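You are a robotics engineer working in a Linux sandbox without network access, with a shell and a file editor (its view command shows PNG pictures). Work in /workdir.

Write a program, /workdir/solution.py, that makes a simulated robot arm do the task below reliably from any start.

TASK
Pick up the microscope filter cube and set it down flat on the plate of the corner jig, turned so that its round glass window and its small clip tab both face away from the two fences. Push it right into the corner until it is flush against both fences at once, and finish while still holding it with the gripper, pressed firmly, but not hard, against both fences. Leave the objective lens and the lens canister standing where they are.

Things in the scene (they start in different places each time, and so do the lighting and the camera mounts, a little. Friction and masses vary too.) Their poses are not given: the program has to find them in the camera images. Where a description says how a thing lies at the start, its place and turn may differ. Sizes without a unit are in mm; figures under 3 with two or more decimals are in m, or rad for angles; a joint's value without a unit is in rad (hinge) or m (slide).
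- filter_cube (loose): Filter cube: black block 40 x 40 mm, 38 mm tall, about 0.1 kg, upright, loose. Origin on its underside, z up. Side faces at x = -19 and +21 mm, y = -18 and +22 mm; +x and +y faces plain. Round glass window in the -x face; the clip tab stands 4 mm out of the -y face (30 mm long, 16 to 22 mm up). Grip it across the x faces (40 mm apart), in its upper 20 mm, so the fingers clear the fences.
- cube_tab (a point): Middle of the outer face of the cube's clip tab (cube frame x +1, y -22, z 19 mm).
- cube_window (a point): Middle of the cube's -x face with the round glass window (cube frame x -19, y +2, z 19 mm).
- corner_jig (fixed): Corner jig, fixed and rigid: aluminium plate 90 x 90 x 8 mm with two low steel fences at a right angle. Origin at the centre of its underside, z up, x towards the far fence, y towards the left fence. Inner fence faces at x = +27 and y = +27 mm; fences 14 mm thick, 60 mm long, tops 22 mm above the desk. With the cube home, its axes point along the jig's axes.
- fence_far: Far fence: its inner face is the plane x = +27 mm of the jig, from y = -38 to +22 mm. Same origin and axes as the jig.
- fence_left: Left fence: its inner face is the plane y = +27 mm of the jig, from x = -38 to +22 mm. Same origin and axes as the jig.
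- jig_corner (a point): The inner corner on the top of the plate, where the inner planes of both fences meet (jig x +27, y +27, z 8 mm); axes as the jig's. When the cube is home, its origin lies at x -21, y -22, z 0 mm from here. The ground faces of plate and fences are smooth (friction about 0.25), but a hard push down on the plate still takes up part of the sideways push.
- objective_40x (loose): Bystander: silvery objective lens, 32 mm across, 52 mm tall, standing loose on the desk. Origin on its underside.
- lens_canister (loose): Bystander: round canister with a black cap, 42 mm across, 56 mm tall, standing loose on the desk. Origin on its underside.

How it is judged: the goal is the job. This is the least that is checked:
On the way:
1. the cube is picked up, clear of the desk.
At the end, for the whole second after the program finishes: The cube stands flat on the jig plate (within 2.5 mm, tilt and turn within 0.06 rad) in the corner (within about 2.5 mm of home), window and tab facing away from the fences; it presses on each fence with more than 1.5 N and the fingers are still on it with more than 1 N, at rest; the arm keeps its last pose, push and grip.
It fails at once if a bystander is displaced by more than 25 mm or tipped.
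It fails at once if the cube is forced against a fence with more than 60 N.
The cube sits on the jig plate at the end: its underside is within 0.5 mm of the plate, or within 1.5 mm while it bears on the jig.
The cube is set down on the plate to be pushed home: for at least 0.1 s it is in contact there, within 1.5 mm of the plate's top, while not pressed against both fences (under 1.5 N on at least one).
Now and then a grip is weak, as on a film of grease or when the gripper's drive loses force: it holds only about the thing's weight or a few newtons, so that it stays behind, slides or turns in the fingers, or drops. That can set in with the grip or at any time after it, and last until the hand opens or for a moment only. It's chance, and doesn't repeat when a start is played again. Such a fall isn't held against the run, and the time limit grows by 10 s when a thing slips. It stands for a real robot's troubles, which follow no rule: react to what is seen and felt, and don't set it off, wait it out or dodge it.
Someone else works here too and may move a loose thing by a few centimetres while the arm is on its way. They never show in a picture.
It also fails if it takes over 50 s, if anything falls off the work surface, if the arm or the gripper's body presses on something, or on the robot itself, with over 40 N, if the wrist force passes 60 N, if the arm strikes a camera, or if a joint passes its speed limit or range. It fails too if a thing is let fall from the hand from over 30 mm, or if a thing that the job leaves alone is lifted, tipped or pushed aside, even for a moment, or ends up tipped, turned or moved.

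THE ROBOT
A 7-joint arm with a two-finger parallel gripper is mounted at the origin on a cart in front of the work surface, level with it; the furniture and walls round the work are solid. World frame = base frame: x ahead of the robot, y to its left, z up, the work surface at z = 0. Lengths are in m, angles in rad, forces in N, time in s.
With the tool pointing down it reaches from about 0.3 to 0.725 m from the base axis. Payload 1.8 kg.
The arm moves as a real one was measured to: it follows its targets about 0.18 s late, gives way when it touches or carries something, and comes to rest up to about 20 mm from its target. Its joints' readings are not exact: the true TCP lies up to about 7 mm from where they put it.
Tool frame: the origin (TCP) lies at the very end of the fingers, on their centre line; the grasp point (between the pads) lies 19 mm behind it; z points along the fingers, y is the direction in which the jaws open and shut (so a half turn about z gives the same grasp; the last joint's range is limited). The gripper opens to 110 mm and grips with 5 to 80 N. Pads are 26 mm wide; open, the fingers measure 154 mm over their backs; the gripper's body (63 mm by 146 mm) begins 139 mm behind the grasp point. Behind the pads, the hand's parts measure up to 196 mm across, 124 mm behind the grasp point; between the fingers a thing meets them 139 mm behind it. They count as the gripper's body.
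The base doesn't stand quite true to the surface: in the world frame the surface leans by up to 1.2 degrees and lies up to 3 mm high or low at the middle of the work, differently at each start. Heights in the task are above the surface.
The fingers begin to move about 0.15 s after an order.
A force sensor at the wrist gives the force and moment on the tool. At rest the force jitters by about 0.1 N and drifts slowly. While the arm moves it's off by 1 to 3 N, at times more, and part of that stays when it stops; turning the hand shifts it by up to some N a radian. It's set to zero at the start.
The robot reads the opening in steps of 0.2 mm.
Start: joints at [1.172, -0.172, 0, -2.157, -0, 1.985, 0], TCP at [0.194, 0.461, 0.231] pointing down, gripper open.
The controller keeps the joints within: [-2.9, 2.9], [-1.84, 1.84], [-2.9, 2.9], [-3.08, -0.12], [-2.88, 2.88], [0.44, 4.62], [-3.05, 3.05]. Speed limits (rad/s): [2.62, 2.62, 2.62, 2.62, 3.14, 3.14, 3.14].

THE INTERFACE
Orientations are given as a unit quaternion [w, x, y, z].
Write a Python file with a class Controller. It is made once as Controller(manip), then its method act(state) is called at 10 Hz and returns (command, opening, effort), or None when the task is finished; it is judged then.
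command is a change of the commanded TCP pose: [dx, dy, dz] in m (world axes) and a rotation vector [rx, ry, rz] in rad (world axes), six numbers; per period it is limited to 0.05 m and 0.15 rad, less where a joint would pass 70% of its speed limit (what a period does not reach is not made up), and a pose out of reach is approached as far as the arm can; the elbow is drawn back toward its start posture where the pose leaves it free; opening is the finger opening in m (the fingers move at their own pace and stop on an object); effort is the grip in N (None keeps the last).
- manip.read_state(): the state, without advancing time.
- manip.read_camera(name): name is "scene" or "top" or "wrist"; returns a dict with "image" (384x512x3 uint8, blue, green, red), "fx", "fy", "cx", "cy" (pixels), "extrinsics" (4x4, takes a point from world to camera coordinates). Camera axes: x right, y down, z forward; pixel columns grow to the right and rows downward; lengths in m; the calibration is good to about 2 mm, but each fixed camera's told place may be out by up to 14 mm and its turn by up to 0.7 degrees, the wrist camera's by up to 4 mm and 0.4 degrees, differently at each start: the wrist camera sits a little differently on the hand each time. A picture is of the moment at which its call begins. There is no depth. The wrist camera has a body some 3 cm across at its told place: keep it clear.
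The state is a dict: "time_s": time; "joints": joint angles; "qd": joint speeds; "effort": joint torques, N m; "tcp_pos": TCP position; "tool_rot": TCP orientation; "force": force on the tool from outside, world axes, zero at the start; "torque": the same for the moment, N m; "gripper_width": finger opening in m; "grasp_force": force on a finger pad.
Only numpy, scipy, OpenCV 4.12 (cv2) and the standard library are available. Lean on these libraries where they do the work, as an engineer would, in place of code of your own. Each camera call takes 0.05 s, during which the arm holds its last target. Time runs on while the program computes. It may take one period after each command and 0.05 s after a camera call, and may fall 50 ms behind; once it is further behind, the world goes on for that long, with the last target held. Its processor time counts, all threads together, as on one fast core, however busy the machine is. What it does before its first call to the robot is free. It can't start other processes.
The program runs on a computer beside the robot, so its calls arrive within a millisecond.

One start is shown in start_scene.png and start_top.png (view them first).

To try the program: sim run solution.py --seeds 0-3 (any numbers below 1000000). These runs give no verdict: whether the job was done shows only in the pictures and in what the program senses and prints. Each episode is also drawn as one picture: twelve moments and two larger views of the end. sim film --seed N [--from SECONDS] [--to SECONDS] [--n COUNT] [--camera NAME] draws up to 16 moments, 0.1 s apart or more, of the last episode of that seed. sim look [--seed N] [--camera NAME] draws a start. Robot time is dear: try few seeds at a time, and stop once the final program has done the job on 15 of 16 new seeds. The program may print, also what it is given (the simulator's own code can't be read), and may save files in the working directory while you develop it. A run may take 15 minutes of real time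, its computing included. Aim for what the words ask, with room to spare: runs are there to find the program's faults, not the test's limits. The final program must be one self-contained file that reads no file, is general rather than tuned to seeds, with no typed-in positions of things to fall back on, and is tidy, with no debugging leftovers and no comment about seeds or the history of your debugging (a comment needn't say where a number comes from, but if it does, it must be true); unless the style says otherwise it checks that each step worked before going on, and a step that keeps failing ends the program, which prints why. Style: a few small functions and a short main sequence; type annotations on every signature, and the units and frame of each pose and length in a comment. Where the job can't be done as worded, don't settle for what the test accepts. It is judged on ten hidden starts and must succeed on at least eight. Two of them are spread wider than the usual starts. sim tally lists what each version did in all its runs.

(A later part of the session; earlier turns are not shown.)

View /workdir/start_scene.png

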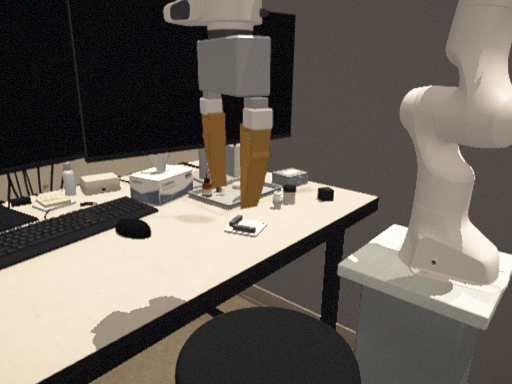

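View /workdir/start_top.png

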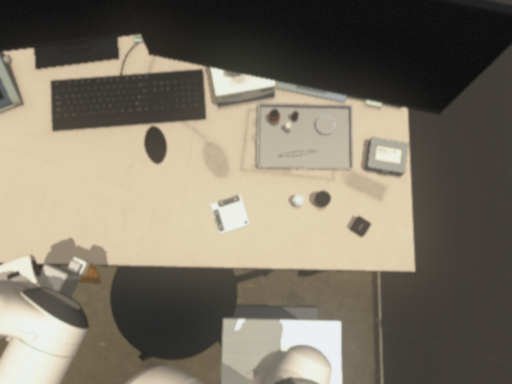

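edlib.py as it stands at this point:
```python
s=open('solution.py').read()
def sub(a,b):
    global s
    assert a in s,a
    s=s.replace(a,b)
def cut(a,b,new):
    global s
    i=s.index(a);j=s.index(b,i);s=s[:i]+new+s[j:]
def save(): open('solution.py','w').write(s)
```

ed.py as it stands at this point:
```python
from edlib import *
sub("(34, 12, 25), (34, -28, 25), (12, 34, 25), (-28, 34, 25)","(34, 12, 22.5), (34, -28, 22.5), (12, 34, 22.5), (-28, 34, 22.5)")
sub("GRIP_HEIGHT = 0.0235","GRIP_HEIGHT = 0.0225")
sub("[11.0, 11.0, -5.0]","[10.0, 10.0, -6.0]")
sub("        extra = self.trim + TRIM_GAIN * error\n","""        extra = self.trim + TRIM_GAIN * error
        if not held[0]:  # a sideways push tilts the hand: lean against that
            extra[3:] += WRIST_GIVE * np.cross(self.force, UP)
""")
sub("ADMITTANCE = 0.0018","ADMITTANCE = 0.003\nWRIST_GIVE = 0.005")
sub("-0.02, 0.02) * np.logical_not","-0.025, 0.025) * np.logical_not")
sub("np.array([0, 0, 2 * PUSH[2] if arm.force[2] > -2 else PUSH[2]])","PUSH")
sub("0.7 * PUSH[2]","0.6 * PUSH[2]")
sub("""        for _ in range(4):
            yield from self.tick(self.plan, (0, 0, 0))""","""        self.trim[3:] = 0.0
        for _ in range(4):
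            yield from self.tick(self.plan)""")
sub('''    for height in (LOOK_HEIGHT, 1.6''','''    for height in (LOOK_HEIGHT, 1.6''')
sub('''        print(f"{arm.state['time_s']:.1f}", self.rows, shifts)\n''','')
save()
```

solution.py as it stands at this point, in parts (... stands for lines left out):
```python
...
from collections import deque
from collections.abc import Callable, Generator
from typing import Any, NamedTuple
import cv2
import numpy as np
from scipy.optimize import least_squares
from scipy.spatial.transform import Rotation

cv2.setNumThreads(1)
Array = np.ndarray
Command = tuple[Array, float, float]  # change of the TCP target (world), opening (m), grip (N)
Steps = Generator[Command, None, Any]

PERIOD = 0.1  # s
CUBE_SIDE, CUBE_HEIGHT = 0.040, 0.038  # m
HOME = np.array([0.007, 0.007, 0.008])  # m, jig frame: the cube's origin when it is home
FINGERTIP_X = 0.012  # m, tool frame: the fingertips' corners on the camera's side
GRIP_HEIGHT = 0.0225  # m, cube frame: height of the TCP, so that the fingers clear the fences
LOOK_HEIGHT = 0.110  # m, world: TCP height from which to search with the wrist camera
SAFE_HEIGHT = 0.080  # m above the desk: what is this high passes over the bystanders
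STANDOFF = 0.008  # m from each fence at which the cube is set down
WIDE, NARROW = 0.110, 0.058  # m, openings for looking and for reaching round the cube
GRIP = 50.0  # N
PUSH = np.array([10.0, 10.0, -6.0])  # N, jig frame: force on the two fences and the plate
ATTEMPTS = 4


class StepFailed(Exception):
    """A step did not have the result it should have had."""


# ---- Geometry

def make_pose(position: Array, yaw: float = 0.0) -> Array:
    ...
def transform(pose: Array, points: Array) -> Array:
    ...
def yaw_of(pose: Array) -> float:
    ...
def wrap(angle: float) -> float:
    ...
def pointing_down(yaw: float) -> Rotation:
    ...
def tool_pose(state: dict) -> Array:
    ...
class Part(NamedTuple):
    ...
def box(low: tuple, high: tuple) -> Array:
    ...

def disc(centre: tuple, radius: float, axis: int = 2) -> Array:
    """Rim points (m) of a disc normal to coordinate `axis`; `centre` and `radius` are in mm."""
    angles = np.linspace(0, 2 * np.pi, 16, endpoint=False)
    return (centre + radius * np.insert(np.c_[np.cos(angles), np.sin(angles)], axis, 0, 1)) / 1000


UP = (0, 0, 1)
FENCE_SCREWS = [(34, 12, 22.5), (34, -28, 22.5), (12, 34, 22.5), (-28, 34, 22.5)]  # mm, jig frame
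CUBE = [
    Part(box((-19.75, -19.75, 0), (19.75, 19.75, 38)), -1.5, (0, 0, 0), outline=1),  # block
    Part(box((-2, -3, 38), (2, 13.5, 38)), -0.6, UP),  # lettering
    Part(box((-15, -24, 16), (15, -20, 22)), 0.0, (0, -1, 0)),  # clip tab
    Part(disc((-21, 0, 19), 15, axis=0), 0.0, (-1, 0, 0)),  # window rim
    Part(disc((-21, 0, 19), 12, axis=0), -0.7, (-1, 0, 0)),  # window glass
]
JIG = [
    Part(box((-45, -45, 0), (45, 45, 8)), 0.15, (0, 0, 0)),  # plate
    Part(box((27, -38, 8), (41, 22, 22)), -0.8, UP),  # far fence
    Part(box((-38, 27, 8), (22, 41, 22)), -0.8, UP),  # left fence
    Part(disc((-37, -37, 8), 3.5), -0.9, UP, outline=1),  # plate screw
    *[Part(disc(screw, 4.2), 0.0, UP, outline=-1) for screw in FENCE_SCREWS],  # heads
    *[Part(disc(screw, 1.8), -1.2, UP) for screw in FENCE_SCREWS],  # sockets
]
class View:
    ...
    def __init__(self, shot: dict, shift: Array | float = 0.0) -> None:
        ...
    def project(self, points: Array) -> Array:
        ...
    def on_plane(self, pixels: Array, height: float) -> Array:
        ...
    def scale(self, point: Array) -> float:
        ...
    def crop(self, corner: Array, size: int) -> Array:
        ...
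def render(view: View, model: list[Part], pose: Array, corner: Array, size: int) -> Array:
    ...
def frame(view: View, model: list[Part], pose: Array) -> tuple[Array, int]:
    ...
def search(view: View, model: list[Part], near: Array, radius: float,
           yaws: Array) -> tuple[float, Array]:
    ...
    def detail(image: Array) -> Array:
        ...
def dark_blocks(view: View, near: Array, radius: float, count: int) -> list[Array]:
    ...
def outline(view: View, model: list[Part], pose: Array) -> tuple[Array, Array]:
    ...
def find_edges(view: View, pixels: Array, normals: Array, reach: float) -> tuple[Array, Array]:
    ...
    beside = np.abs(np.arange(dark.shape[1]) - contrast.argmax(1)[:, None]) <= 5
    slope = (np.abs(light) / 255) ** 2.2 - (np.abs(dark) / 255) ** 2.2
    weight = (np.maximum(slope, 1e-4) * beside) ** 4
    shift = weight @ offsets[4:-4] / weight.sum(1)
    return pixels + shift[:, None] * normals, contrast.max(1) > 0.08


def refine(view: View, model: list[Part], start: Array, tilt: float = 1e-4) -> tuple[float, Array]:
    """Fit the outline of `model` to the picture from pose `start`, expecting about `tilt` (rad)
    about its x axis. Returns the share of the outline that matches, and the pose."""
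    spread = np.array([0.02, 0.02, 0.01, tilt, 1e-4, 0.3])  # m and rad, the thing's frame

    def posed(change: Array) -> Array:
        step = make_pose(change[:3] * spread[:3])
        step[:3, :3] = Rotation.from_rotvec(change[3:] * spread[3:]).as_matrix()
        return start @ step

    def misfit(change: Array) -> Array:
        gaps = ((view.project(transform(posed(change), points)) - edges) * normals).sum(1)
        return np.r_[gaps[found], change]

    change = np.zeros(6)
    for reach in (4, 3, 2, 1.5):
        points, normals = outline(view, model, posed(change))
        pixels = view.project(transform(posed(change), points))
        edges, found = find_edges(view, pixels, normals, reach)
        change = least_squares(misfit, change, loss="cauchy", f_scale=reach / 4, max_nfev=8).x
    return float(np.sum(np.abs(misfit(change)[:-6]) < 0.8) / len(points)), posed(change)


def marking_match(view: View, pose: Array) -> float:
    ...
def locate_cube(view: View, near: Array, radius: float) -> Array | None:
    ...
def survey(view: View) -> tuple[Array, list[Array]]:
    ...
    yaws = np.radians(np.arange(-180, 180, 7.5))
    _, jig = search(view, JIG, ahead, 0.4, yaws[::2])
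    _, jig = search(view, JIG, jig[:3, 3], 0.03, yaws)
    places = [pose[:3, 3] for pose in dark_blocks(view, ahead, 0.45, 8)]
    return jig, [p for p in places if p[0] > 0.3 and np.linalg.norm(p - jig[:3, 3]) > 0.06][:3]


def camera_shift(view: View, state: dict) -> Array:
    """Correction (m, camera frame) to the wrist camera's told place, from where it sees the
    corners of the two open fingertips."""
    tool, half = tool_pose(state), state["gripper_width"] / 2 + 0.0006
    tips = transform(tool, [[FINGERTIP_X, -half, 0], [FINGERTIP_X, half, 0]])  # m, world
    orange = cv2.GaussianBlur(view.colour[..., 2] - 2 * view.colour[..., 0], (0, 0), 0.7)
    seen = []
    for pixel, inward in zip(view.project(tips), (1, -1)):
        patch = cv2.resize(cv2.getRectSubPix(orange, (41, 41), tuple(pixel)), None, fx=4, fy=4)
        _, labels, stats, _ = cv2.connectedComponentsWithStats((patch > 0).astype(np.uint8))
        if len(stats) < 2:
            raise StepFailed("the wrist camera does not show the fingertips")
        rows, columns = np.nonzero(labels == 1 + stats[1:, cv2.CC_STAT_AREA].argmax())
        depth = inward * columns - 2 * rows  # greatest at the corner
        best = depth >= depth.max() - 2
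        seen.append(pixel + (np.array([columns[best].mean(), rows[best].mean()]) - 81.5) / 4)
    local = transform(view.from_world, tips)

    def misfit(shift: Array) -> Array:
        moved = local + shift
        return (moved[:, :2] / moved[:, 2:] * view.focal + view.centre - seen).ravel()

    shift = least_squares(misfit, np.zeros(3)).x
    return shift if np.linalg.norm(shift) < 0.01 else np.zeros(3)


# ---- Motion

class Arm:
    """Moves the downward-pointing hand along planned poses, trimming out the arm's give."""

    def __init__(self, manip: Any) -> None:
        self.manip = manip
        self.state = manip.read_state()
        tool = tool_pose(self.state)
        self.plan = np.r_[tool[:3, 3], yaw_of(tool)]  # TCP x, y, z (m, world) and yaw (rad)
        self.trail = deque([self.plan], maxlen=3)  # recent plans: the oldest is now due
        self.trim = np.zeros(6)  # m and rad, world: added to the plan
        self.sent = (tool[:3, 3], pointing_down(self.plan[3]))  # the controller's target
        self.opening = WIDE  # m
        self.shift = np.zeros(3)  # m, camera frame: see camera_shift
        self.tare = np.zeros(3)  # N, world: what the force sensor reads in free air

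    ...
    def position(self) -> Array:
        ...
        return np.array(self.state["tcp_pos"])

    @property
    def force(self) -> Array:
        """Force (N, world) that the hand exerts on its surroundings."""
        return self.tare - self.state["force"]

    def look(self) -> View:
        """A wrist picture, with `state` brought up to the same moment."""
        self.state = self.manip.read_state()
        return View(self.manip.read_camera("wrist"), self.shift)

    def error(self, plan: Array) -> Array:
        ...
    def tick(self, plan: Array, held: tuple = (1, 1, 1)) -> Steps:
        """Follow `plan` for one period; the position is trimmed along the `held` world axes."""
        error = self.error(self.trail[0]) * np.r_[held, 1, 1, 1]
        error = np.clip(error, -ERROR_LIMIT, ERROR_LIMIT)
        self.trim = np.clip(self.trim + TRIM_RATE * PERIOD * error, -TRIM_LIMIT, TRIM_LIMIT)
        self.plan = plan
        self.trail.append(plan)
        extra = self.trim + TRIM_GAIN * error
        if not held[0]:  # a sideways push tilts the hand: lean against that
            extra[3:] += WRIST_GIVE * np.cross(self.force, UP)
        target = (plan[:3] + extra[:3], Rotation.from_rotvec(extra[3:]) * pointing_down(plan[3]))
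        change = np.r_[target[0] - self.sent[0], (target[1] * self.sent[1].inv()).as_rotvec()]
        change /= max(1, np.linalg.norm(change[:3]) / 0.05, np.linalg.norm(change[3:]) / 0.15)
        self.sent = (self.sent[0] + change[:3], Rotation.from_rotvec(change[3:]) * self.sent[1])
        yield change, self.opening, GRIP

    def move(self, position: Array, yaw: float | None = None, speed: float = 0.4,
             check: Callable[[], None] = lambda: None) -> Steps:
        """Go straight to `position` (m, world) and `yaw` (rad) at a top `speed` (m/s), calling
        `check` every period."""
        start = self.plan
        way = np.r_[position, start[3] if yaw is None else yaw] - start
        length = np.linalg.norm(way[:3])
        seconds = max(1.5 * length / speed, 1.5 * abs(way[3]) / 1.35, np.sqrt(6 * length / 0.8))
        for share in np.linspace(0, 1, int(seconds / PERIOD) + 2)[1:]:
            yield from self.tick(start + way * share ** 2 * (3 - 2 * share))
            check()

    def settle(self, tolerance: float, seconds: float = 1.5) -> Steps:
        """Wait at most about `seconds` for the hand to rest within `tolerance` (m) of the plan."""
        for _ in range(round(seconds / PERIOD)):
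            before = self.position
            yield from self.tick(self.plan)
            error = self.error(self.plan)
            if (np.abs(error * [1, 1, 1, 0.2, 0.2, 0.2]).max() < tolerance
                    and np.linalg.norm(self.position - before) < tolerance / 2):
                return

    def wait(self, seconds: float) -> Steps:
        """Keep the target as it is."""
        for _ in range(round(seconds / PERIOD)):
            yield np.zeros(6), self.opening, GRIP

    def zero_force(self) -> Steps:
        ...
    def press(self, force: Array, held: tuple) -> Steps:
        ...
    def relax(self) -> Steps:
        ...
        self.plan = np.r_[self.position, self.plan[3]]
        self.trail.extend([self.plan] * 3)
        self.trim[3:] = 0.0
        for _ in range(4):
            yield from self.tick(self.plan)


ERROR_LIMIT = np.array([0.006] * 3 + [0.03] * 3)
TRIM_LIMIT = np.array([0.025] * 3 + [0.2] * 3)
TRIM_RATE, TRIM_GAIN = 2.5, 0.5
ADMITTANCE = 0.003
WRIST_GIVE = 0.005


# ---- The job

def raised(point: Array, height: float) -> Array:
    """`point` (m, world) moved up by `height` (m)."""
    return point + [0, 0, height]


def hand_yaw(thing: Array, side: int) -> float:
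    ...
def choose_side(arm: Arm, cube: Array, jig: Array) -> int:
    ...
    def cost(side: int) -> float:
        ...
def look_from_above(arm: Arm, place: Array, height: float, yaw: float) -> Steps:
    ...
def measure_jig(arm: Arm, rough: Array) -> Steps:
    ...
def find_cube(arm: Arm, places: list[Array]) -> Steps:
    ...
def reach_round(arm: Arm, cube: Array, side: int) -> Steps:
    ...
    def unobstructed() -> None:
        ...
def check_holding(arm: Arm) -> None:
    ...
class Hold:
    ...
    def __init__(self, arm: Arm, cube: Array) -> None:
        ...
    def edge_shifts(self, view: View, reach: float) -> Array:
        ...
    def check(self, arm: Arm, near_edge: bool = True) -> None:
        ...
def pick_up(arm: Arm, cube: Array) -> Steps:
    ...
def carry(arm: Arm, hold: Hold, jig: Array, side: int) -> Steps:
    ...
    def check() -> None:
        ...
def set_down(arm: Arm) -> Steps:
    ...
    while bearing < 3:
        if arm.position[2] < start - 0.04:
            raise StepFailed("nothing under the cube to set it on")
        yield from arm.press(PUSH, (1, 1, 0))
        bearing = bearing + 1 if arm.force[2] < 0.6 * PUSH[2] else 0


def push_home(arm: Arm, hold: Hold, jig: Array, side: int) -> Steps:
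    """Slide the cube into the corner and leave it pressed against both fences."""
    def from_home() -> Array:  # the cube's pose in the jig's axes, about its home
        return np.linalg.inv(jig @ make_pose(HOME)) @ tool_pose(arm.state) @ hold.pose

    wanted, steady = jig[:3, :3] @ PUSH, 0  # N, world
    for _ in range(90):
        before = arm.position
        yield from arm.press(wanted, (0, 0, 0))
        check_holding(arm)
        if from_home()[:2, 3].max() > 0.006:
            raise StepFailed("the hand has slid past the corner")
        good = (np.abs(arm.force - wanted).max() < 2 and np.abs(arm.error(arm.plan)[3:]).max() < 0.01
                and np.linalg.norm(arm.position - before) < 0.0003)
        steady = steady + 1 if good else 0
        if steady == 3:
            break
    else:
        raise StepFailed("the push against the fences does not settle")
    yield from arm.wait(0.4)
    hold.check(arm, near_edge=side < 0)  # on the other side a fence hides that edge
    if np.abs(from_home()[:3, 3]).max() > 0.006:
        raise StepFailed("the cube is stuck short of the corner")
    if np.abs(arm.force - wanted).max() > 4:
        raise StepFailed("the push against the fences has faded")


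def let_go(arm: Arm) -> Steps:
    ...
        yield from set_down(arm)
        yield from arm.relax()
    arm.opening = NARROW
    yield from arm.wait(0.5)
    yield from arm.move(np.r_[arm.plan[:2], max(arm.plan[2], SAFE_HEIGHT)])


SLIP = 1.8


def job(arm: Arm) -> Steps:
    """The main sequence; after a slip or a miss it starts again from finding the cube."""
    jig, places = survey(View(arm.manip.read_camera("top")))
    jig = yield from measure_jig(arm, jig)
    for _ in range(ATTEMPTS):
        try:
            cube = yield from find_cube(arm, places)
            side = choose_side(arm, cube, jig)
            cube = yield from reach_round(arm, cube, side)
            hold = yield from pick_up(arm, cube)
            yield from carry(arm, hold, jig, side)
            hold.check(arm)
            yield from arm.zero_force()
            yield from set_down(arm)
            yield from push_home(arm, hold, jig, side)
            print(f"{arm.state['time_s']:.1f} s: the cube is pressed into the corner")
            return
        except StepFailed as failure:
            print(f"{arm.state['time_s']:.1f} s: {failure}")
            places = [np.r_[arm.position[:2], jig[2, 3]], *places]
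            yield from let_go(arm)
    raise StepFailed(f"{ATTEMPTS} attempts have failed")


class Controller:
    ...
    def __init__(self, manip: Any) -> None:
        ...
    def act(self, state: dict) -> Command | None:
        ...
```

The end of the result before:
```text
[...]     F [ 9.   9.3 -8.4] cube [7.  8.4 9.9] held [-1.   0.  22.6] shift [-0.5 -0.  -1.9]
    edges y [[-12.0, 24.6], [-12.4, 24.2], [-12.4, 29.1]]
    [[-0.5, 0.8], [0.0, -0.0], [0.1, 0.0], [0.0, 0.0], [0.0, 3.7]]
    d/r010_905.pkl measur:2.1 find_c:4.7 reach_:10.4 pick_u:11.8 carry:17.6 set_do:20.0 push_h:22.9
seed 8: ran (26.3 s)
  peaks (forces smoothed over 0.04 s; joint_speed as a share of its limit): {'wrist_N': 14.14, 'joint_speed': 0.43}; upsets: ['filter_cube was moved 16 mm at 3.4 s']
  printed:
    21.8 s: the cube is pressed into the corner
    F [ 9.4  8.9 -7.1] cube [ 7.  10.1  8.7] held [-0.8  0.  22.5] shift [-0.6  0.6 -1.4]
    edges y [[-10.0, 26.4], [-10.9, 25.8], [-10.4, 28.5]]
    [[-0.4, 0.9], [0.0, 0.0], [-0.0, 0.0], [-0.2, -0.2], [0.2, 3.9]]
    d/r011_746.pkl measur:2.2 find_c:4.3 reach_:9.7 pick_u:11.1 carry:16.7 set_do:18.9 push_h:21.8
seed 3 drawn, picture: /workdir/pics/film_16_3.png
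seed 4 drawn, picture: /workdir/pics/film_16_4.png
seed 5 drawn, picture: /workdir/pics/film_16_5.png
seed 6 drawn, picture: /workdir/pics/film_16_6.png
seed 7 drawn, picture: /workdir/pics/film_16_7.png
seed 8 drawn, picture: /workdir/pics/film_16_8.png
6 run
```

```bash
cd /workdir; cat > ed.py <<'E'
from edlib import *
sub("GRIP = 50.0  # N","GRIP, LIGHT_GRIP = 50.0, 5.0  # N")
sub("self.opening, GRIP","self.opening, self.grip")
sub("        self.opening = WIDE  # m\n","        self.opening, self.grip = WIDE, GRIP  # m, N\n")
sub("[10.0, 10.0, -6.0]","[10.0, 10.0, -8.0]")
sub("def push_home(",'''def seat(arm: Arm, hold: Hold) -> Steps:
    """Ease the grip so that the cube, pressed on the plate, tips flat; return the new Hold.
    (The desk leans, so a cube turned in a firm grip comes down on one edge.)"""
    cube = tool_pose(arm.state) @ hold.pose
    arm.grip = LIGHT_GRIP
    yield from arm.wait(0.6)
    arm.grip = GRIP
    yield from arm.wait(0.4)
    hold = Hold(arm, cube)
    hold.check(arm)
    return hold


def push_home(''')
sub("            yield from push_home","            hold = yield from seat(arm, hold)\n            yield from push_home")
sub("0.6 * PUSH[2]","0.7 * PUSH[2]")
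save()
E
python3 ed.py; python3 mkdev.py rel.txt; sim run dev.py --seeds 3; python3 an.py log 12 17 21 | cut -c1-170
```

```text
seed 3: ran (26.76 s, 0.06 s of it while the program computed)
  peaks (forces smoothed over 0.04 s; joint_speed as a share of its limit): {'wrist_N': 16.67, 'joint_speed': 0.43}; upsets: ['filter_cube was moved 25 mm at 3.1 s']
  printed:
    22.2 s: the cube is pressed into the corner
    F [ 8.9  9.2 -9.8] cube [ 5.9  7.9 11.4] held [-1.8  0.  20.8] shift [ 0.4 -0.2 -2.3]
    edges y [[29.1, -10.9], [28.6, -11.3], [27.9, -11.4]]
    [[-0.2, 1.0], [-0.0, -0.0], [-0.0, 0.0], [-0.1, -0.4], [-1.0, 0.8], [-0.0, 0.0], [0.3, -0.4]]
    d/r012_392.pkl measur:2.1 find_c:4.4 reach_:9.6 pick_u:10.9 carry:16.0 set_do:18.1 push_h:22.2
seed 3 drawn, picture: /workdir/pics/film_17_3.png
1 run
17.01 [402.8 254.6  44.1] [-2.  -1.8 13.9] [-4.  3. -1.] trim [  4.   1.   7.   4. -24. -11.] F [-0.1 -0.2 -0.5] [-4. -7. -0.] 37.5 50.0
17.11 [402.5 254.6  42.2] [-2.3 -1.8 14.2] [-4.  4. -1.] trim [  5.   1.   7.   5. -25. -11.] F [-0.5 -0.2 -0.9] [ -3. -10.  -1.] 37.5 50.0
17.21 [403.3 255.3  40. ] [-1.5 -1.1 14.3] [-2.  3. -1.] trim [  5.   2.   7.   5. -26. -11.] F [-0.5 -0.1 -0.3] [ -2. -10.   1.] 37.5 50.0
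17.31 [404.2 256.   37.6] [-0.6 -0.4 14.3] [-1.  1. -1.] trim [  5.   2.   7.   6. -26. -10.] F [-0.3 -0.1  0.2] [ -3. -11.  -1.] 37.5 50.0
17.41 [404.7 256.4  35. ] [-0.1 -0.1 14.1] [-0.  1. -0.] trim [  5.   2.   7.   6. -26. -10.] F [0.1 0.  0.1] [ -2. -11.  -2.] 37.5 50.0
17.51 [404.9 256.4  32.5] [ 0.1 -0.1 14.1] [-0.  1.  1.] trim [  5.   2.   7.   6. -27. -11.] F [-0.2  0.1  0.6] [-2. -9.  0.] 37.5 50.0
17.61 [405.4 256.5  31.5] [ 0.6  0.  13.9] [ 0. -0.  1.] trim [  5.   2.   7.   6. -27. -11.] F [ 1.1  0.5 -5.3] [-18.  22.   1.] 37.5 50.0
17.71 [405.9 256.8  31.5] [ 1.1  0.3 14.9] [ 1. -2.  2.] trim [  5.   2.   7.   6. -26. -11.] F [ 0.6  0.3 -4.8] [-15.  19.   1.] 37.5 50.0
17.81 [406.  256.8  31.4] [ 1.2  0.4 15.5] [ 1. -3.  2.] trim [  5.   2.   7.   5. -25. -12.] F [ 1.   0.4 -5.6] [-18.  27.   1.] 37.5 50.0
17.91 [406.  256.8  31.4] [ 1.2  0.4 16. ] [ 0. -3.  2.] trim [  4.   2.   7.   5. -25. -12.] F [ 1.3  0.5 -6.3] [-17.  33.   1.] 37.5 50.0
18.01 [406.  256.8  31.4] [ 1.2  0.3 16.3] [ 0. -3.  2.] trim [  4.   1.   7.   5. -24. -13.] F [ 1.2  0.5 -6.9] [-18.  36.  -1.] 37.5 50.0
18.11 [406.  256.8  31.4] [ 1.2  0.3 16.3] [-0. -3.  3.] trim [  4.   1.   7.   5. -24. -13.] F [ 1.5  0.8 -7.3] [-17.  41.   0.] 37.5 50.0
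18.21 [405.7 256.5  30.2] [ 0.8  0.1 15.1] [-0. -3.  2.] trim [  4.   1.   7.   5. -24. -13.] F [ 1.   0.4 -7.2] [-2. 43. -1.] 39.4 5.1
18.31 [405.6 256.5  30.1] [ 0.8  0.  15.1] [-1. -3.  2.] trim [  4.   1.   7.   5. -24. -13.] F [ 1.1  0.6 -8.1] [-17.  47.  -2.] 39.4 5.1
18.41 [405.6 256.5  30.1] [ 0.8  0.1 15.1] [-1. -3.  2.] trim [  4.   1.   7.   5. -24. -13.] F [ 1.2  0.9 -8.3] [-19.  43.  -2.] 39.4 5.1
18.51 [405.6 256.5  30.1] [ 0.8  0.1 15. ] [-1. -3.  2.] trim [  4.   1.   7.   5. -24. -13.] F [ 1.   0.9 -8.5] [-22.  43.  -2.] 39.4 5.1
18.61 [405.6 256.5  30.1] [ 0.8  0.1 15. ] [-1. -3.  2.] trim [  4.   1.   7.   5. -24. -13.] F [ 1.1  0.9 -8.7] [-24.  44.  -1.] 39.4 5.1
18.71 [405.6 256.5  30.1] [ 0.8  0.1 15. ] [-1. -3.  2.] trim [  4.   1.   7.   5. -24. -13.] F [ 1.2  0.8 -8.7] [-23.  47.  -3.] 39.4 5.1
18.81 [405.6 256.5  30.1] [ 0.8  0.1 15. ] [-2. -4.  2.] trim [  4.   1.   7.   5. -24. -13.] F [ 1.6  1.  -9.9] [-32.  57.  -2.] 37.6 50.0
18.91 [405.6 256.5  30.1] [ 0.8  0.1 15. ] [-2. -4.  2.] trim [  4.   1.   7.   5. -24. -13.] F [  1.7   1.1 -10.6] [-36.  62.  -2.] 37.6 50.0
19.01 [405.6 256.5  30.1] [ 0.8  0.  15. ] [-2. -4.  2.] trim [  4.   1.   7.   5. -24. -13.] F [  1.9   1.2 -10.8] [-36.  63.  -3.] 37.6 50.0
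19.11 [405.6 256.5  30.1] [-1.4 -2.5 14.2] [-2. -4.  2.] trim [  4.   1.   7.   6. -23. -14.] F [  1.9   1.1 -10.9] [-35.  64.  -2.] 37.6 50.0
19.31 [405.7 256.5  30.1] [-3.6 -4.9 13.4] [-2. -4.  3.] trim [  4.   1.   7.   6. -22. -14.] F [  2.    1.3 -10.7] [-38.  70.  -2.] 37.6 50.0
19.41 [406.5 257.   30.2] [-5.1 -6.9 14. ] [-1. -7.  3.] trim [  4.   1.   7.   7. -20. -15.] F [ 1.3  1.2 -6.2] [-27.  40.  -1.] 37.6 49.9
19.51 [407.2 257.5  30.2] [-6.9 -9.  14.7] [ 1. -9.  3.] trim [  4.   1.   7.   6. -18. -16.] F [ 0.8  1.  -5.7] [-32.  44.  -2.] 37.6 49.8
19.61 [407.3 257.5  30.2] [ -9.2 -11.4  15.3] [ 1. -9.  3.] trim [  4.   1.   7.   6. -16. -16.] F [ 1.4  1.  -6.1] [-39.  51.  -1.] 37.6 49.8
19.71 [408.3 258.4  30.2] [-10.6 -13.1  15.8] [ 1. -9.  3.] trim [  4.   1.   7.   6. -14. -17.] F [ 1.3  1.1 -6.4] [-40.  56.  -1.] 37.6 49.8
19.81 [410.7 260.5  30.3] [-10.7 -13.4  16. ] [  2. -11.   3.] trim [  4.   1.   7.   5. -11. -18.] F [ 0.4  1.8 -7.6] [-46.  61.   0.] 37.6 49.8
19.91 [411.1 261.2  30.3] [-11.5 -14.9  15.4] [ 1. -8.  3.] trim [  4.   1.   7.   5.  -9. -19.] F [  5.5   3.5 -10.3] [-134.  186.    1.] 37.6 49.9
20.01 [411.2 261.4  30.4] [-12.1 -16.6  14.1] [-1. -5.  3.] trim [  4.   1.   7.   5.  -7. -19.] F [  7.    4.1 -12.4] [-158.  237.   -3.] 37.6 50.0
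20.11 [411.  261.9  30.4] [-13.7 -18.2  14. ] [-2. -5.  2.] trim [  4.   1.   7.   6.  -6. -20.] F [ 4.6  3.7 -8.3] [-118.  142.    1.] 37.6 50.0
20.21 [410.9 263.5  30.4] [-15.2 -18.9  14. ] [-1. -6.  1.] trim [  4.   1.   7.   6.  -5. -20.] F [ 4.6  3.1 -7.9] [-102.  130.    1.] 37.6 50.0
20.31 [411.  265.3  30.4] [-15.2 -18.9  12.9] [-0. -7.  2.] trim [  4.   1.   7.   6.  -3. -21.] F [  9.1   4.7 -11.9] [-179.  279.   -1.] 37.6 49.9
20.41 [411.  265.4  30.5] [-15.4 -20.   11.6] [-1. -6.  2.] trim [  4.   1.   7.   6.  -2. -21.] F [  8.6   6.5 -12.4] [-231.  277.    6.] 37.6 50.0
20.51 [411.  265.5  30.5] [-15.7 -20.9  10. ] [-1. -6.  1.] trim [  4.   1.   7.   6.  -0. -22.] F [  8.4   7.6 -13.1] [-267.  269.   11.] 37.6 50.0
20.61 [411.  265.4  30.4] [-15.9 -22.    8.4] [-1. -6.  1.] trim [  4.   1.   7.   7.   2. -22.] F [  8.6   6.9 -13.4] [-249.  282.   13.] 37.6 50.0
20.71 [411.  265.5  30.5] [-16.  -22.9   6.9] [-0. -6. -0.] trim [  4.   1.   7.   7.   3. -22.] F [  8.8   7.7 -13.1] [-259.  282.   28.] 37.6 50.0
20.81 [411.  265.5  30.5] [-16.2 -23.6   5.6] [-0. -6. -1.] trim [  4.   1.   7.   7.   4. -22.] F [  8.7   7.9 -12.4] [-280.  284.   29.] 37.6 50.0
20.91 [411.1 265.5  30.5] [-16.3 -24.3   4.4] [ 0. -6. -1.] trim [  4.   1.   7.   7.   6. -21.] F [  8.8   8.4 -12.1] [-295.  285.   31.] 37.6 50.0
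```

```bash
cd /workdir; cat > ed.py <<'E'
from edlib import *
cut("PERIOD = 0.1","class StepFailed",'''# The task
CUBE_SIDE, CUBE_HEIGHT = 0.040, 0.038  # m
HOME = np.array([0.007, 0.007, 0.008])  # m, jig frame: the cube's origin when it is home
GRIP_HEIGHT = 0.0225  # m, cube frame: height of the TCP, so that the fingers clear the fences
LOOK_HEIGHT = 0.110  # m, world: TCP height from which to search with the wrist camera
SAFE_HEIGHT = 0.080  # m above the desk: what is this high passes over the bystanders
STANDOFF = 0.010  # m from each fence at which the cube is set down
WIDE, NARROW, SHUT = 0.110, 0.058, 0.0  # m, openings: to look, to reach round the cube, to grip
GRIP, LIGHT_GRIP = 50.0, 5.0  # N
PUSH = np.array([10.0, 10.0, -8.0])  # N, jig frame: force on the two fences and the plate
SLIP = 1.8  # pixels that the held cube may shift in the wrist picture
ATTEMPTS = 4

# The robot
PERIOD = 0.1  # s
FINGERTIP_X = 0.012  # m, tool frame: the fingertips' corners on the camera's side
FINGERTIP_INSET = 0.0006  # m by which each of those corners appears behind its pad's face
TRIM_GAIN, TRIM_RATE = 0.5, 2.5  # proportional and integral (1/s) gain on the pose error
ERROR_LIMIT = np.repeat([0.006, 0.03], 3)  # m and rad
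TRIM_LIMIT = np.repeat([0.025, 0.2], 3)  # m and rad
ADMITTANCE = 0.003  # m/s per N of force error
WRIST_GIVE = 0.005  # rad that the hand tilts per N of sideways force at the fingertips
TWIST_LIMIT = 2.6  # rad of the last joint, with room to spare


''')
cut("ERROR_LIMIT = np.array","# ---- The job","")
sub("SLIP = 1.8\n\n\n","")
sub("""    Part(box((-19.75, -19.75, 0), (19.75, 19.75, 38)), -1.5, (0, 0, 0), outline=1),  # block""","""    Part(box((-19.75, -19.75, 0), (19.75, 19.75, 38)), -1.5, BODY, outline=1),  # block, as seen""")
sub("0.15, (0, 0, 0))","0.15, BODY)")
sub("UP = (0, 0, 1)","UP, BODY = (0, 0, 1), (0, 0, 0)")
sub("""    *[Part(disc(screw, 4.2), 0.0, UP, outline=-1) for screw in FENCE_SCREWS],  # heads""","""    *[Part(disc(screw, 4.2), 0.0, UP, outline=-1) for screw in FENCE_SCREWS],  # screw heads""")
sub("FENCE_SCREWS = [(34, 12, 22.5), (34, -28, 22.5), (12, 34, 22.5), (-28, 34, 22.5)]  # mm, jig frame","FENCE_SCREWS = [(x, y, 22.5) for x, y in ((34, 12), (34, -28), (12, 34), (-28, 34))]  # mm, jig")
sub('''def wrap(''','''def bearing_of(point: Array) -> float:
    """Direction (rad) from the robot's base to a world `point`."""
    return float(np.arctan2(point[1], point[0]))


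def raised(point: Array, height: float) -> Array:
    """`point` (m, world) moved up by `height` (m)."""
    return point + [0, 0, height]


def wrap(''')
cut("def refine(","    def misfit(change",'''def refine(view: View, model: list[Part], start: Array) -> tuple[float, Array]:
    """Fit the outline of the upright `model` to the picture, from pose `start` on. Returns the
    share of the outline that matches, and the pose."""
    def posed(change: Array) -> Array:  # x, y, z and yaw, in units of their expected spread
        return start @ make_pose(change[:3] * [0.02, 0.02, 0.01], change[3] * 0.3)

''')
sub("change = np.zeros(6)\n    for reach","change = np.zeros(4)\n    for reach")
sub("[:-6]","[:-4]")
cut("def camera_shift","# ---- Motion",'''def camera_shift(view: View, state: dict) -> Array:
    """Correction (m, camera frame) to the wrist camera's told place, from where it sees the
    corners of the two open fingertips; zero if they are not seen plausibly."""
    half = state["gripper_width"] / 2 + FINGERTIP_INSET
    tips = transform(tool_pose(state), [[FINGERTIP_X, y, 0] for y in (-half, half)])  # m, world
    orange = cv2.GaussianBlur(view.colour[..., 2] - 2 * view.colour[..., 0], (0, 0), 0.7)
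    seen = []
    for pixel, inward in zip(view.project(tips), (1, -1)):
        patch = cv2.resize(cv2.getRectSubPix(orange, (41, 41), tuple(pixel)), None, fx=4, fy=4)
        _, labels, stats, _ = cv2.connectedComponentsWithStats((patch > 0).astype(np.uint8))
        if len(stats) < 2:
            return np.zeros(3)
        finger = np.argwhere(labels == 1 + stats[1:, cv2.CC_STAT_AREA].argmax())[:, ::-1]
        extent = finger @ [inward, -2]  # greatest at the corner
        seen.append(pixel + (finger[extent >= extent.max() - 2].mean(0) - (len(patch) - 1) / 2) / 4)

    def misfit(shift: Array) -> Array:
        return (view.project(tips + view.pose[:3, :3] @ shift) - seen).ravel()

    shift = least_squares(misfit, np.zeros(3)).x
    return shift if np.linalg.norm(shift) < 0.009 else np.zeros(3)


''')
sub('''    def look(self)''','''    @property
    def holding(self) -> bool:
        """Whether the jaws are told to shut and something keeps them apart."""
        return self.opening == SHUT and self.state["gripper_width"] > 0.75 * CUBE_SIDE

    def look(self)''')
sub("check: Callable[[], None] = lambda: None","check: Callable[[\"Arm\"], None] | None = None")
sub("            check()\n","            if check:\n                check(self)\n")
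sub("""            error = self.error(self.plan)
            if (np.abs(error * [1, 1, 1, 0.2, 0.2, 0.2]).max() < tolerance
                    and np.linalg.norm(self.position - before) < tolerance / 2):
""","""            error = np.abs(self.error(self.plan) * np.repeat([1, 0.2], 3)).max()  # 0.2 m per rad
            if error < tolerance and np.linalg.norm(self.position - before) < tolerance / 2:
""")
sub('"""Keep the target as it is."""','"""Keep the target as it is for `seconds`."""')
sub("# the controller's target","# the robot's target, world")
s=s[:s.index("# ---- The job")]+'''# ---- Checks

def check_unobstructed(arm: Arm) -> None:
    """Fail if the hand presses down on something."""
    if arm.force[2] < -8:
        raise StepFailed("the fingers met something on the way down")


def check_holding(arm: Arm) -> None:
    """Fail if the jaws have shut on nothing."""
    if not arm.holding:
        raise StepFailed("the cube is not between the fingers")


class Hold:
    """How the cube sits in the hand, to tell later whether it has slipped."""

    def __init__(self, arm: Arm, cube: Array) -> None:
        """`cube` is the pose at which it has just been gripped."""
        view, tool = arm.look(), tool_pose(arm.state)
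        self.pose = np.linalg.inv(tool) @ cube  # in the tool frame
        self.pose[1, 3] = 0.0  # the jaws have centred it
        self.side = int(np.sign(self.pose[0, 1]))  # the camera is on the cube's +y or -y side
        # The pads hide the cube's sides; its far top edge and near bottom edge stay in view.
        edges = [[(x, y * self.side * CUBE_SIDE / 2, z) for x in np.linspace(-0.016, 0.016, 17)]
                 for y, z in ((-1, CUBE_HEIGHT), (1, 0))]  # m, cube frame
        self.pixels = view.project(transform(tool @ self.pose, edges))
        self.pixels[..., 1] += np.nan_to_num(self.edge_shifts(view, 5))[:, None]

    def edge_shifts(self, view: View, reach: float) -> Array:
        """Rows (at most `reach`) by which the far and the near edge have moved; NaN if unseen."""
        shifts = []
        for pixels, outward in zip(self.pixels, (1, -1)):
            edges, found = find_edges(view, pixels, np.tile([0, outward], (len(pixels), 1)), reach)
            shifts.append(np.median((edges - pixels)[found, 1]) if found.mean() > 0.4 else np.nan)
        return np.array(shifts)

    def check(self, arm: Arm, near_edge: bool = True) -> None:
        """Fail unless the grip is firm and the cube still sits as it did."""
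        check_holding(arm)
        if arm.state["grasp_force"] < GRIP / 2:
            raise StepFailed("the grip is weak")
        if not np.all(np.abs(self.edge_shifts(arm.look(), 4)[:1 + near_edge]) < SLIP):
            raise StepFailed("the cube has shifted in the fingers")


# ---- The job

def hand_yaw(thing: Array, side: int) -> float:
    """Tool yaw (rad) that puts the jaws across the x axis of pose `thing` and the wrist camera
    on its +y or -y `side`, unwrapped about the middle of the last joint's range."""
    bearing = bearing_of(thing[:3, 3])
    return bearing + wrap(yaw_of(thing) + side * np.pi / 2 - bearing)


def grasp_yaw(arm: Arm, cube: Array, jig: Array) -> float:
    """Tool yaw (rad) of the grasp that keeps the last joint in range with the least turning."""
    def cost(side: int) -> float:
        pick, place = hand_yaw(cube, side), hand_yaw(jig, side)
        twist = max(abs(pick - bearing_of(cube[:3, 3])), abs(place - bearing_of(jig[:3, 3])))
        return abs(pick - arm.plan[3]) + abs(place - pick) + 100 * max(0, twist - TWIST_LIMIT)

    return hand_yaw(cube, min((1, -1), key=cost))


def hover(arm: Arm, place: Array, height: float, yaw: float) -> Steps:
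    """Bring `place` (m, world) into the wrist camera's view, clear of the fingers, with the TCP
    at `height` (m, world) and `yaw` (rad)."""
    arm.opening = WIDE
    spot = place[:2] - 0.04 * np.array([np.cos(yaw), np.sin(yaw)])  # m, world
    spot *= np.clip(np.linalg.norm(spot), 0.33, 0.68) / np.linalg.norm(spot)
    yield from arm.move(np.r_[spot, height], yaw)
    yield from arm.settle(0.008)


def measure_jig(arm: Arm, rough: Array) -> Steps:
    """Calibrate the wrist camera over the jig's `rough` pose and return its exact pose."""
    place, yaws = rough[:3, 3], yaw_of(rough) + np.radians(np.arange(-16, 17, 4))
    for turn in (0.0, -0.7, 0.7):
        yield from hover(arm, place, LOOK_HEIGHT, bearing_of(place) + turn)
        view = arm.look()
        arm.shift = arm.shift + camera_shift(view, arm.state)
        view = arm.look()
        share, jig = refine(view, JIG, search(view, JIG, place, 0.045, yaws)[1])
        if share > 0.6:
            return jig
    raise StepFailed("the wrist camera does not find the jig")


def find_cube(arm: Arm, places: list[Array]) -> Steps:
    """Look over `places` (m, world) in turn, then again from higher up; return the cube's pose."""
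    for height in (LOOK_HEIGHT, 1.6 * LOOK_HEIGHT):
        for place in places:
            twist = np.clip(arm.plan[3] - bearing_of(place), -TWIST_LIMIT, TWIST_LIMIT)
            yield from hover(arm, place, height, bearing_of(place) + twist)
            cube = locate_cube(arm.look(), place, 0.16)
            if cube is not None:
                return cube
    raise StepFailed("no upright cube in sight")


def reach_round(arm: Arm, cube: Array, jig: Array) -> Steps:
    """Lower the open fingers round the cube in stages, backing off if it has been moved.
    Returns its pose as last seen."""
    arm.opening, close = NARROW, False
    levels = [cube[2, 3]]  # m, world: each sighting's height of the cube's underside
    for _ in range(8):
        height = CUBE_HEIGHT + 0.010 if close else SAFE_HEIGHT  # m, cube frame: the TCP
        yield from arm.move(raised(cube[:3, 3], height), grasp_yaw(arm, cube, jig))
        yield from arm.settle(0.003 if close else 0.005)
        seen = locate_cube(arm.look(), cube[:3, 3], 0.1)
        if seen is None:
            raise StepFailed("lost sight of the cube")
        offset = np.linalg.inv(cube) @ seen  # in the frame of the previous sighting
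        moved = np.linalg.norm(offset[:2, 3]) > 0.006 or abs(yaw_of(offset)) > 0.1
        levels.append(seen[2, 3])
        cube = make_pose(np.r_[seen[:2, 3], np.median(levels)], yaw_of(seen))
        if close and not moved:
            break
        if close:
            yield from arm.move(raised(arm.plan[:3], SAFE_HEIGHT - height))
        close = not moved
    else:
        raise StepFailed("the cube does not stay in one place")
    arm.tare = np.array(arm.state["force"])
    yield from arm.move(raised(cube[:3, 3], GRIP_HEIGHT), grasp_yaw(arm, cube, jig), 0.05,
                        check_unobstructed)
    yield from arm.settle(0.002)
    check_unobstructed(arm)
    return cube


def pick_up(arm: Arm, cube: Array) -> Steps:
    """Grip the cube at pose `cube`, lift it just clear and return the Hold."""
    arm.opening = SHUT
    yield from arm.wait(0.5)
    hold = Hold(arm, cube)
    hold.check(arm)
    yield from arm.move(raised(arm.plan[:3], 0.014))
    yield from arm.settle(0.006)
    hold.check(arm)
    return hold


def carry(arm: Arm, hold: Hold, jig: Array) -> Steps:
    """Bring the cube over the plate, short of the corner and just higher than the fences."""
    yaw = hand_yaw(jig, hold.side)
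    spot = transform(jig, HOME + [-STANDOFF, -STANDOFF, 0.020])  # m, world: the cube's origin
    goal = spot - pointing_down(yaw).apply(hold.pose[:3, 3])  # m, world: the TCP
    if np.linalg.norm((goal - arm.plan[:3])[:2]) > 0.025 or abs(yaw - arm.plan[3]) > 0.3:
        height = jig[2, 3] + SAFE_HEIGHT + GRIP_HEIGHT  # m, world: the TCP
        yield from arm.move(np.r_[arm.plan[:2], height], check=check_holding)
        yield from arm.move(np.r_[goal[:2], height], yaw, 0.3, check_holding)
        yield from arm.wait(0.2)
    yield from arm.move(goal, yaw, 0.1, check_holding)
    yield from arm.settle(0.003)
    yield from arm.zero_force()
    hold.check(arm)


def lower(arm: Arm) -> Steps:
    """Lower the hand until it, or what it holds, bears on something."""
    start, bearing = arm.position[2], 0
    while bearing < 3:
        if arm.position[2] < start - 0.045:
            raise StepFailed("nothing under the cube to set it on")
        yield from arm.press(PUSH, (1, 1, 0))
        bearing = bearing + 1 if arm.force[2] < 0.7 * PUSH[2] else 0


def set_down(arm: Arm, hold: Hold, jig: Array) -> Steps:
    """Set the cube flat on the plate and return the new Hold. The desk leans, so a cube turned
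    in a firm grip comes down on one edge; easing the grip lets it tip flat."""
    yield from lower(arm)
    cube = tool_pose(arm.state) @ hold.pose
    if abs(cube[2, 3] - jig[2, 3] - HOME[2]) > 0.009:
        raise StepFailed("the cube did not come down on the plate")
    arm.grip = LIGHT_GRIP
    yield from arm.wait(0.4)
    arm.grip = GRIP
    yield from arm.wait(0.3)
    hold = Hold(arm, cube)
    hold.check(arm)
    return hold


def push_home(arm: Arm, hold: Hold, jig: Array) -> Steps:
    """Slide the cube into the corner and leave it pressed against both fences."""
    def past_home() -> Array:  # m, along the jig's x and y
        return (np.linalg.inv(jig) @ tool_pose(arm.state) @ hold.pose)[:2, 3] - HOME[:2]

    wanted, steady = jig[:3, :3] @ PUSH, 0  # N, world
    for _ in range(80):
        before = arm.position
        yield from arm.press(wanted, (0, 0, 0))
        check_holding(arm)
        if past_home().max() > 0.008:
            raise StepFailed("the hand has slid past the corner")
        pressing = np.abs(arm.force - wanted).max() < 2
        square = np.abs(arm.error(arm.plan)[3:]).max() < 0.01
        still = np.linalg.norm(arm.position - before) < 0.0003
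        steady = steady + 1 if pressing and square and still else 0
        if steady == 3:
            break
    else:
        raise StepFailed("the push against the fences does not settle")
    yield from arm.wait(0.4)
    hold.check(arm, near_edge=hold.side < 0)  # from the other side a fence hides that edge
    if past_home().min() < -0.005:
        raise StepFailed("the cube is stuck short of the corner")
    if np.abs(arm.force - wanted).max() > 4:
        raise StepFailed("the push against the fences has faded")


def let_go(arm: Arm) -> Steps:
    """Put down whatever is still in the hand, open it and rise."""
    yield from arm.relax()
    if arm.holding:
        yield from lower(arm)
        yield from arm.relax()
    arm.opening = NARROW
    yield from arm.wait(0.4)
    yield from arm.move(np.r_[arm.plan[:2], max(arm.plan[2], SAFE_HEIGHT)])
    yield from arm.settle(0.008)


def job(arm: Arm) -> Steps:
    """The main sequence; after a slip or a miss it finds the cube anew and starts again."""
    jig, places = survey(View(arm.manip.read_camera("top")))
    jig = yield from measure_jig(arm, jig)
    cube = None
    for _ in range(ATTEMPTS):
        if cube is None:
            cube = yield from find_cube(arm, places)
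        try:
            cube = yield from reach_round(arm, cube, jig)
            hold = yield from pick_up(arm, cube)
            yield from carry(arm, hold, jig)
            hold = yield from set_down(arm, hold, jig)
            yield from push_home(arm, hold, jig)
            print(f"{arm.state['time_s']:.1f} s: the cube is pressed into the corner")
            return
        except StepFailed as failure:
            print(f"{arm.state['time_s']:.1f} s: {failure}")
        places.insert(0, np.r_[arm.position[:2], jig[2, 3]])
        yield from let_go(arm)
        cube = locate_cube(arm.look(), places[0], 0.16)
    raise StepFailed(f"{ATTEMPTS} attempts have failed")


'''+s[s.index("class Controller"):]
save()
E
python3 ed.py; awk 'length>100' solution.py
cat > chk.txt <<'E'
_es=Hold.edge_shifts
def es(s,v,r):
    x=_es(s,v,r); SH.append(np.round(x,1).tolist()); H[:]=[s]; return x
Hold.edge_shifts=es;SH=[];H=[]
_job=job
def job(arm):
    try: yield from _job(arm)
    finally: print(SH)
    yield from arm.wait(1.0)
    d={e[0]:e[1] for e in EV};J=d['measure_jig=']
    print('F',np.round(J[:3,:3].T@arm.force,1),'cube',np.round((np.linalg.inv(J)@tool_pose(arm.state)@H[0].pose)[:3,3]*1e3,1),'held',np.round(H[0].pose[:3,3]*1e3,1),'shift',np.round(arm.shift*1e3,1),'q7',round(max(abs(l[0]['joints'][6]) for l in LOG),2))
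E
cat chk.txt > f1.txt; cat >> f1.txt <<'E'
# fault: drop in mid-carry, then a failure at the end of the push
_ch=check_holding;N=[0,0]
_carry=carry
def carry(arm,hold,jig):
    N[0]+=1
    g=_carry(arm,hold,jig)
    for i,c in enumerate(g):
        yield (c[0],0.046,c[2]) if N[0]==1 and 18<=i<21 else c
_ph=push_home
def push_home(arm,hold,jig):
    yield from _ph(arm,hold,jig); N[1]+=1
    if N[1]==1 and arm.state['time_s']<33: raise StepFailed('injected')
TMAX=48.5
E
python3 mkdev.py f1.txt; sim run dev.py --seeds 9-11
```

```text
        good = (np.abs(arm.force - wanted).max() < 2 and np.abs(arm.error(arm.plan)[3:]).max() < 0.01
seed 9: stopped at 6.41 s: the program stopped with an error, or used up its computing time (6.41 s, 0.06 s of it while the program computed)
  peaks (forces smoothed over 0.04 s; joint_speed as a share of its limit): {'wrist_N': 1.45, 'joint_speed': 0.35}; upsets: ['filter_cube was moved 22 mm at 1.7 s']
  printed:
    Traceback (most recent call last):
      File "/workdir/dev.py", line 734, in act
        c=super().act(st) if not s.end and st['time_s']<TMAX else None
          ~~~~~~~~~~~^^^^
      File "/workdir/dev.py", line 705, in act
        return next(self.steps, None)
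      File "/workdir/dev.py", line 750, in job
        try: yield from _job(arm)
             ^^^^^^^^^^^^^^^^^^^^
      File "/workdir/dev.py", line 677, in job
        cube = yield from reach_round(arm, cube, side)
               ^^^^^^^^^^^^^^^^^^^^^^^^^^^^^^^^^^^^^^^
      File "/workdir/dev.py", line 716, in g
        try: r=yield from f(*a,**k)
               ^^^^^^^^^^^^^^^^^^^^
      File "/workdir/dev.py", line 528, in reach_round
        yield from arm.move(raised(cube[:3, 3], GRIP_HEIGHT), hand_yaw(cube, side), 0.05, unobstructed)
      File "/workdir/dev.py", line 400, in move
        check(self)
        ~~~~~^^^^^^
    TypeError: reach_round.<locals>.unobstructed() takes 0 positional arguments but 1 was given
    []
seed 10: stopped at 7.03 s: the program stopped with an error, or used up its computing time (7.03 s, 0.08 s of it while the program computed)
  peaks (forces smoothed over 0.04 s; joint_speed as a share of its limit): {'wrist_N': 1.46, 'joint_speed': 0.26}
  printed:
    Traceback (most recent call last):
      File "/workdir/dev.py", line 734, in act
        c=super().act(st) if not s.end and st['time_s']<TMAX else None
          ~~~~~~~~~~~^^^^
      File "/workdir/dev.py", line 705, in act
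        return next(self.steps, None)
      File "/workdir/dev.py", line 750, in job
        try: yield from _job(arm)
             ^^^^^^^^^^^^^^^^^^^^
      File "/workdir/dev.py", line 677, in job
        cube = yield from reach_round(arm, cube, side)
               ^^^^^^^^^^^^^^^^^^^^^^^^^^^^^^^^^^^^^^^
      File "/workdir/dev.py", line 716, in g
        try: r=yield from f(*a,**k)
               ^^^^^^^^^^^^^^^^^^^^
      File "/workdir/dev.py", line 528, in reach_round
        yield from arm.move(raised(cube[:3, 3], GRIP_HEIGHT), hand_yaw(cube, side), 0.05, unobstructed)
      File "/workdir/dev.py", line 400, in move
        check(self)
        ~~~~~^^^^^^
    TypeError: reach_round.<locals>.unobstructed() takes 0 positional arguments but 1 was given
    []
seed 11: stopped at 7.65 s: the program stopped with an error, or used up its computing time (7.65 s, 0.1 s of it while the program computed)
  peaks (forces smoothed over 0.04 s; joint_speed as a share of its limit): {'wrist_N': 1.54, 'joint_speed': 0.22}
  printed:
    Traceback (most recent call last):
      File "/workdir/dev.py", line 734, in act
        c=super().act(st) if not s.end and st['time_s']<TMAX else None
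          ~~~~~~~~~~~^^^^
      File "/workdir/dev.py", line 705, in act
        return next(self.steps, None)
      File "/workdir/dev.py", line 750, in job
        try: yield from _job(arm)
             ^^^^^^^^^^^^^^^^^^^^
      File "/workdir/dev.py", line 677, in job
        cube = yield from reach_round(arm, cube, side)
               ^^^^^^^^^^^^^^^^^^^^^^^^^^^^^^^^^^^^^^^
      File "/workdir/dev.py", line 716, in g
        try: r=yield from f(*a,**k)
               ^^^^^^^^^^^^^^^^^^^^
      File "/workdir/dev.py", line 528, in reach_round
        yield from arm.move(raised(cube[:3, 3], GRIP_HEIGHT), hand_yaw(cube, side), 0.05, unobstructed)
      File "/workdir/dev.py", line 400, in move
        check(self)
        ~~~~~^^^^^^
    TypeError: reach_round.<locals>.unobstructed() takes 0 positional arguments but 1 was given
    []
seed 9 drawn, picture: /workdir/pics/film_20_9.png
seed 10 drawn, picture: /workdir/pics/film_20_10.png
seed 11 drawn, picture: /workdir/pics/film_20_11.png
3 run
```

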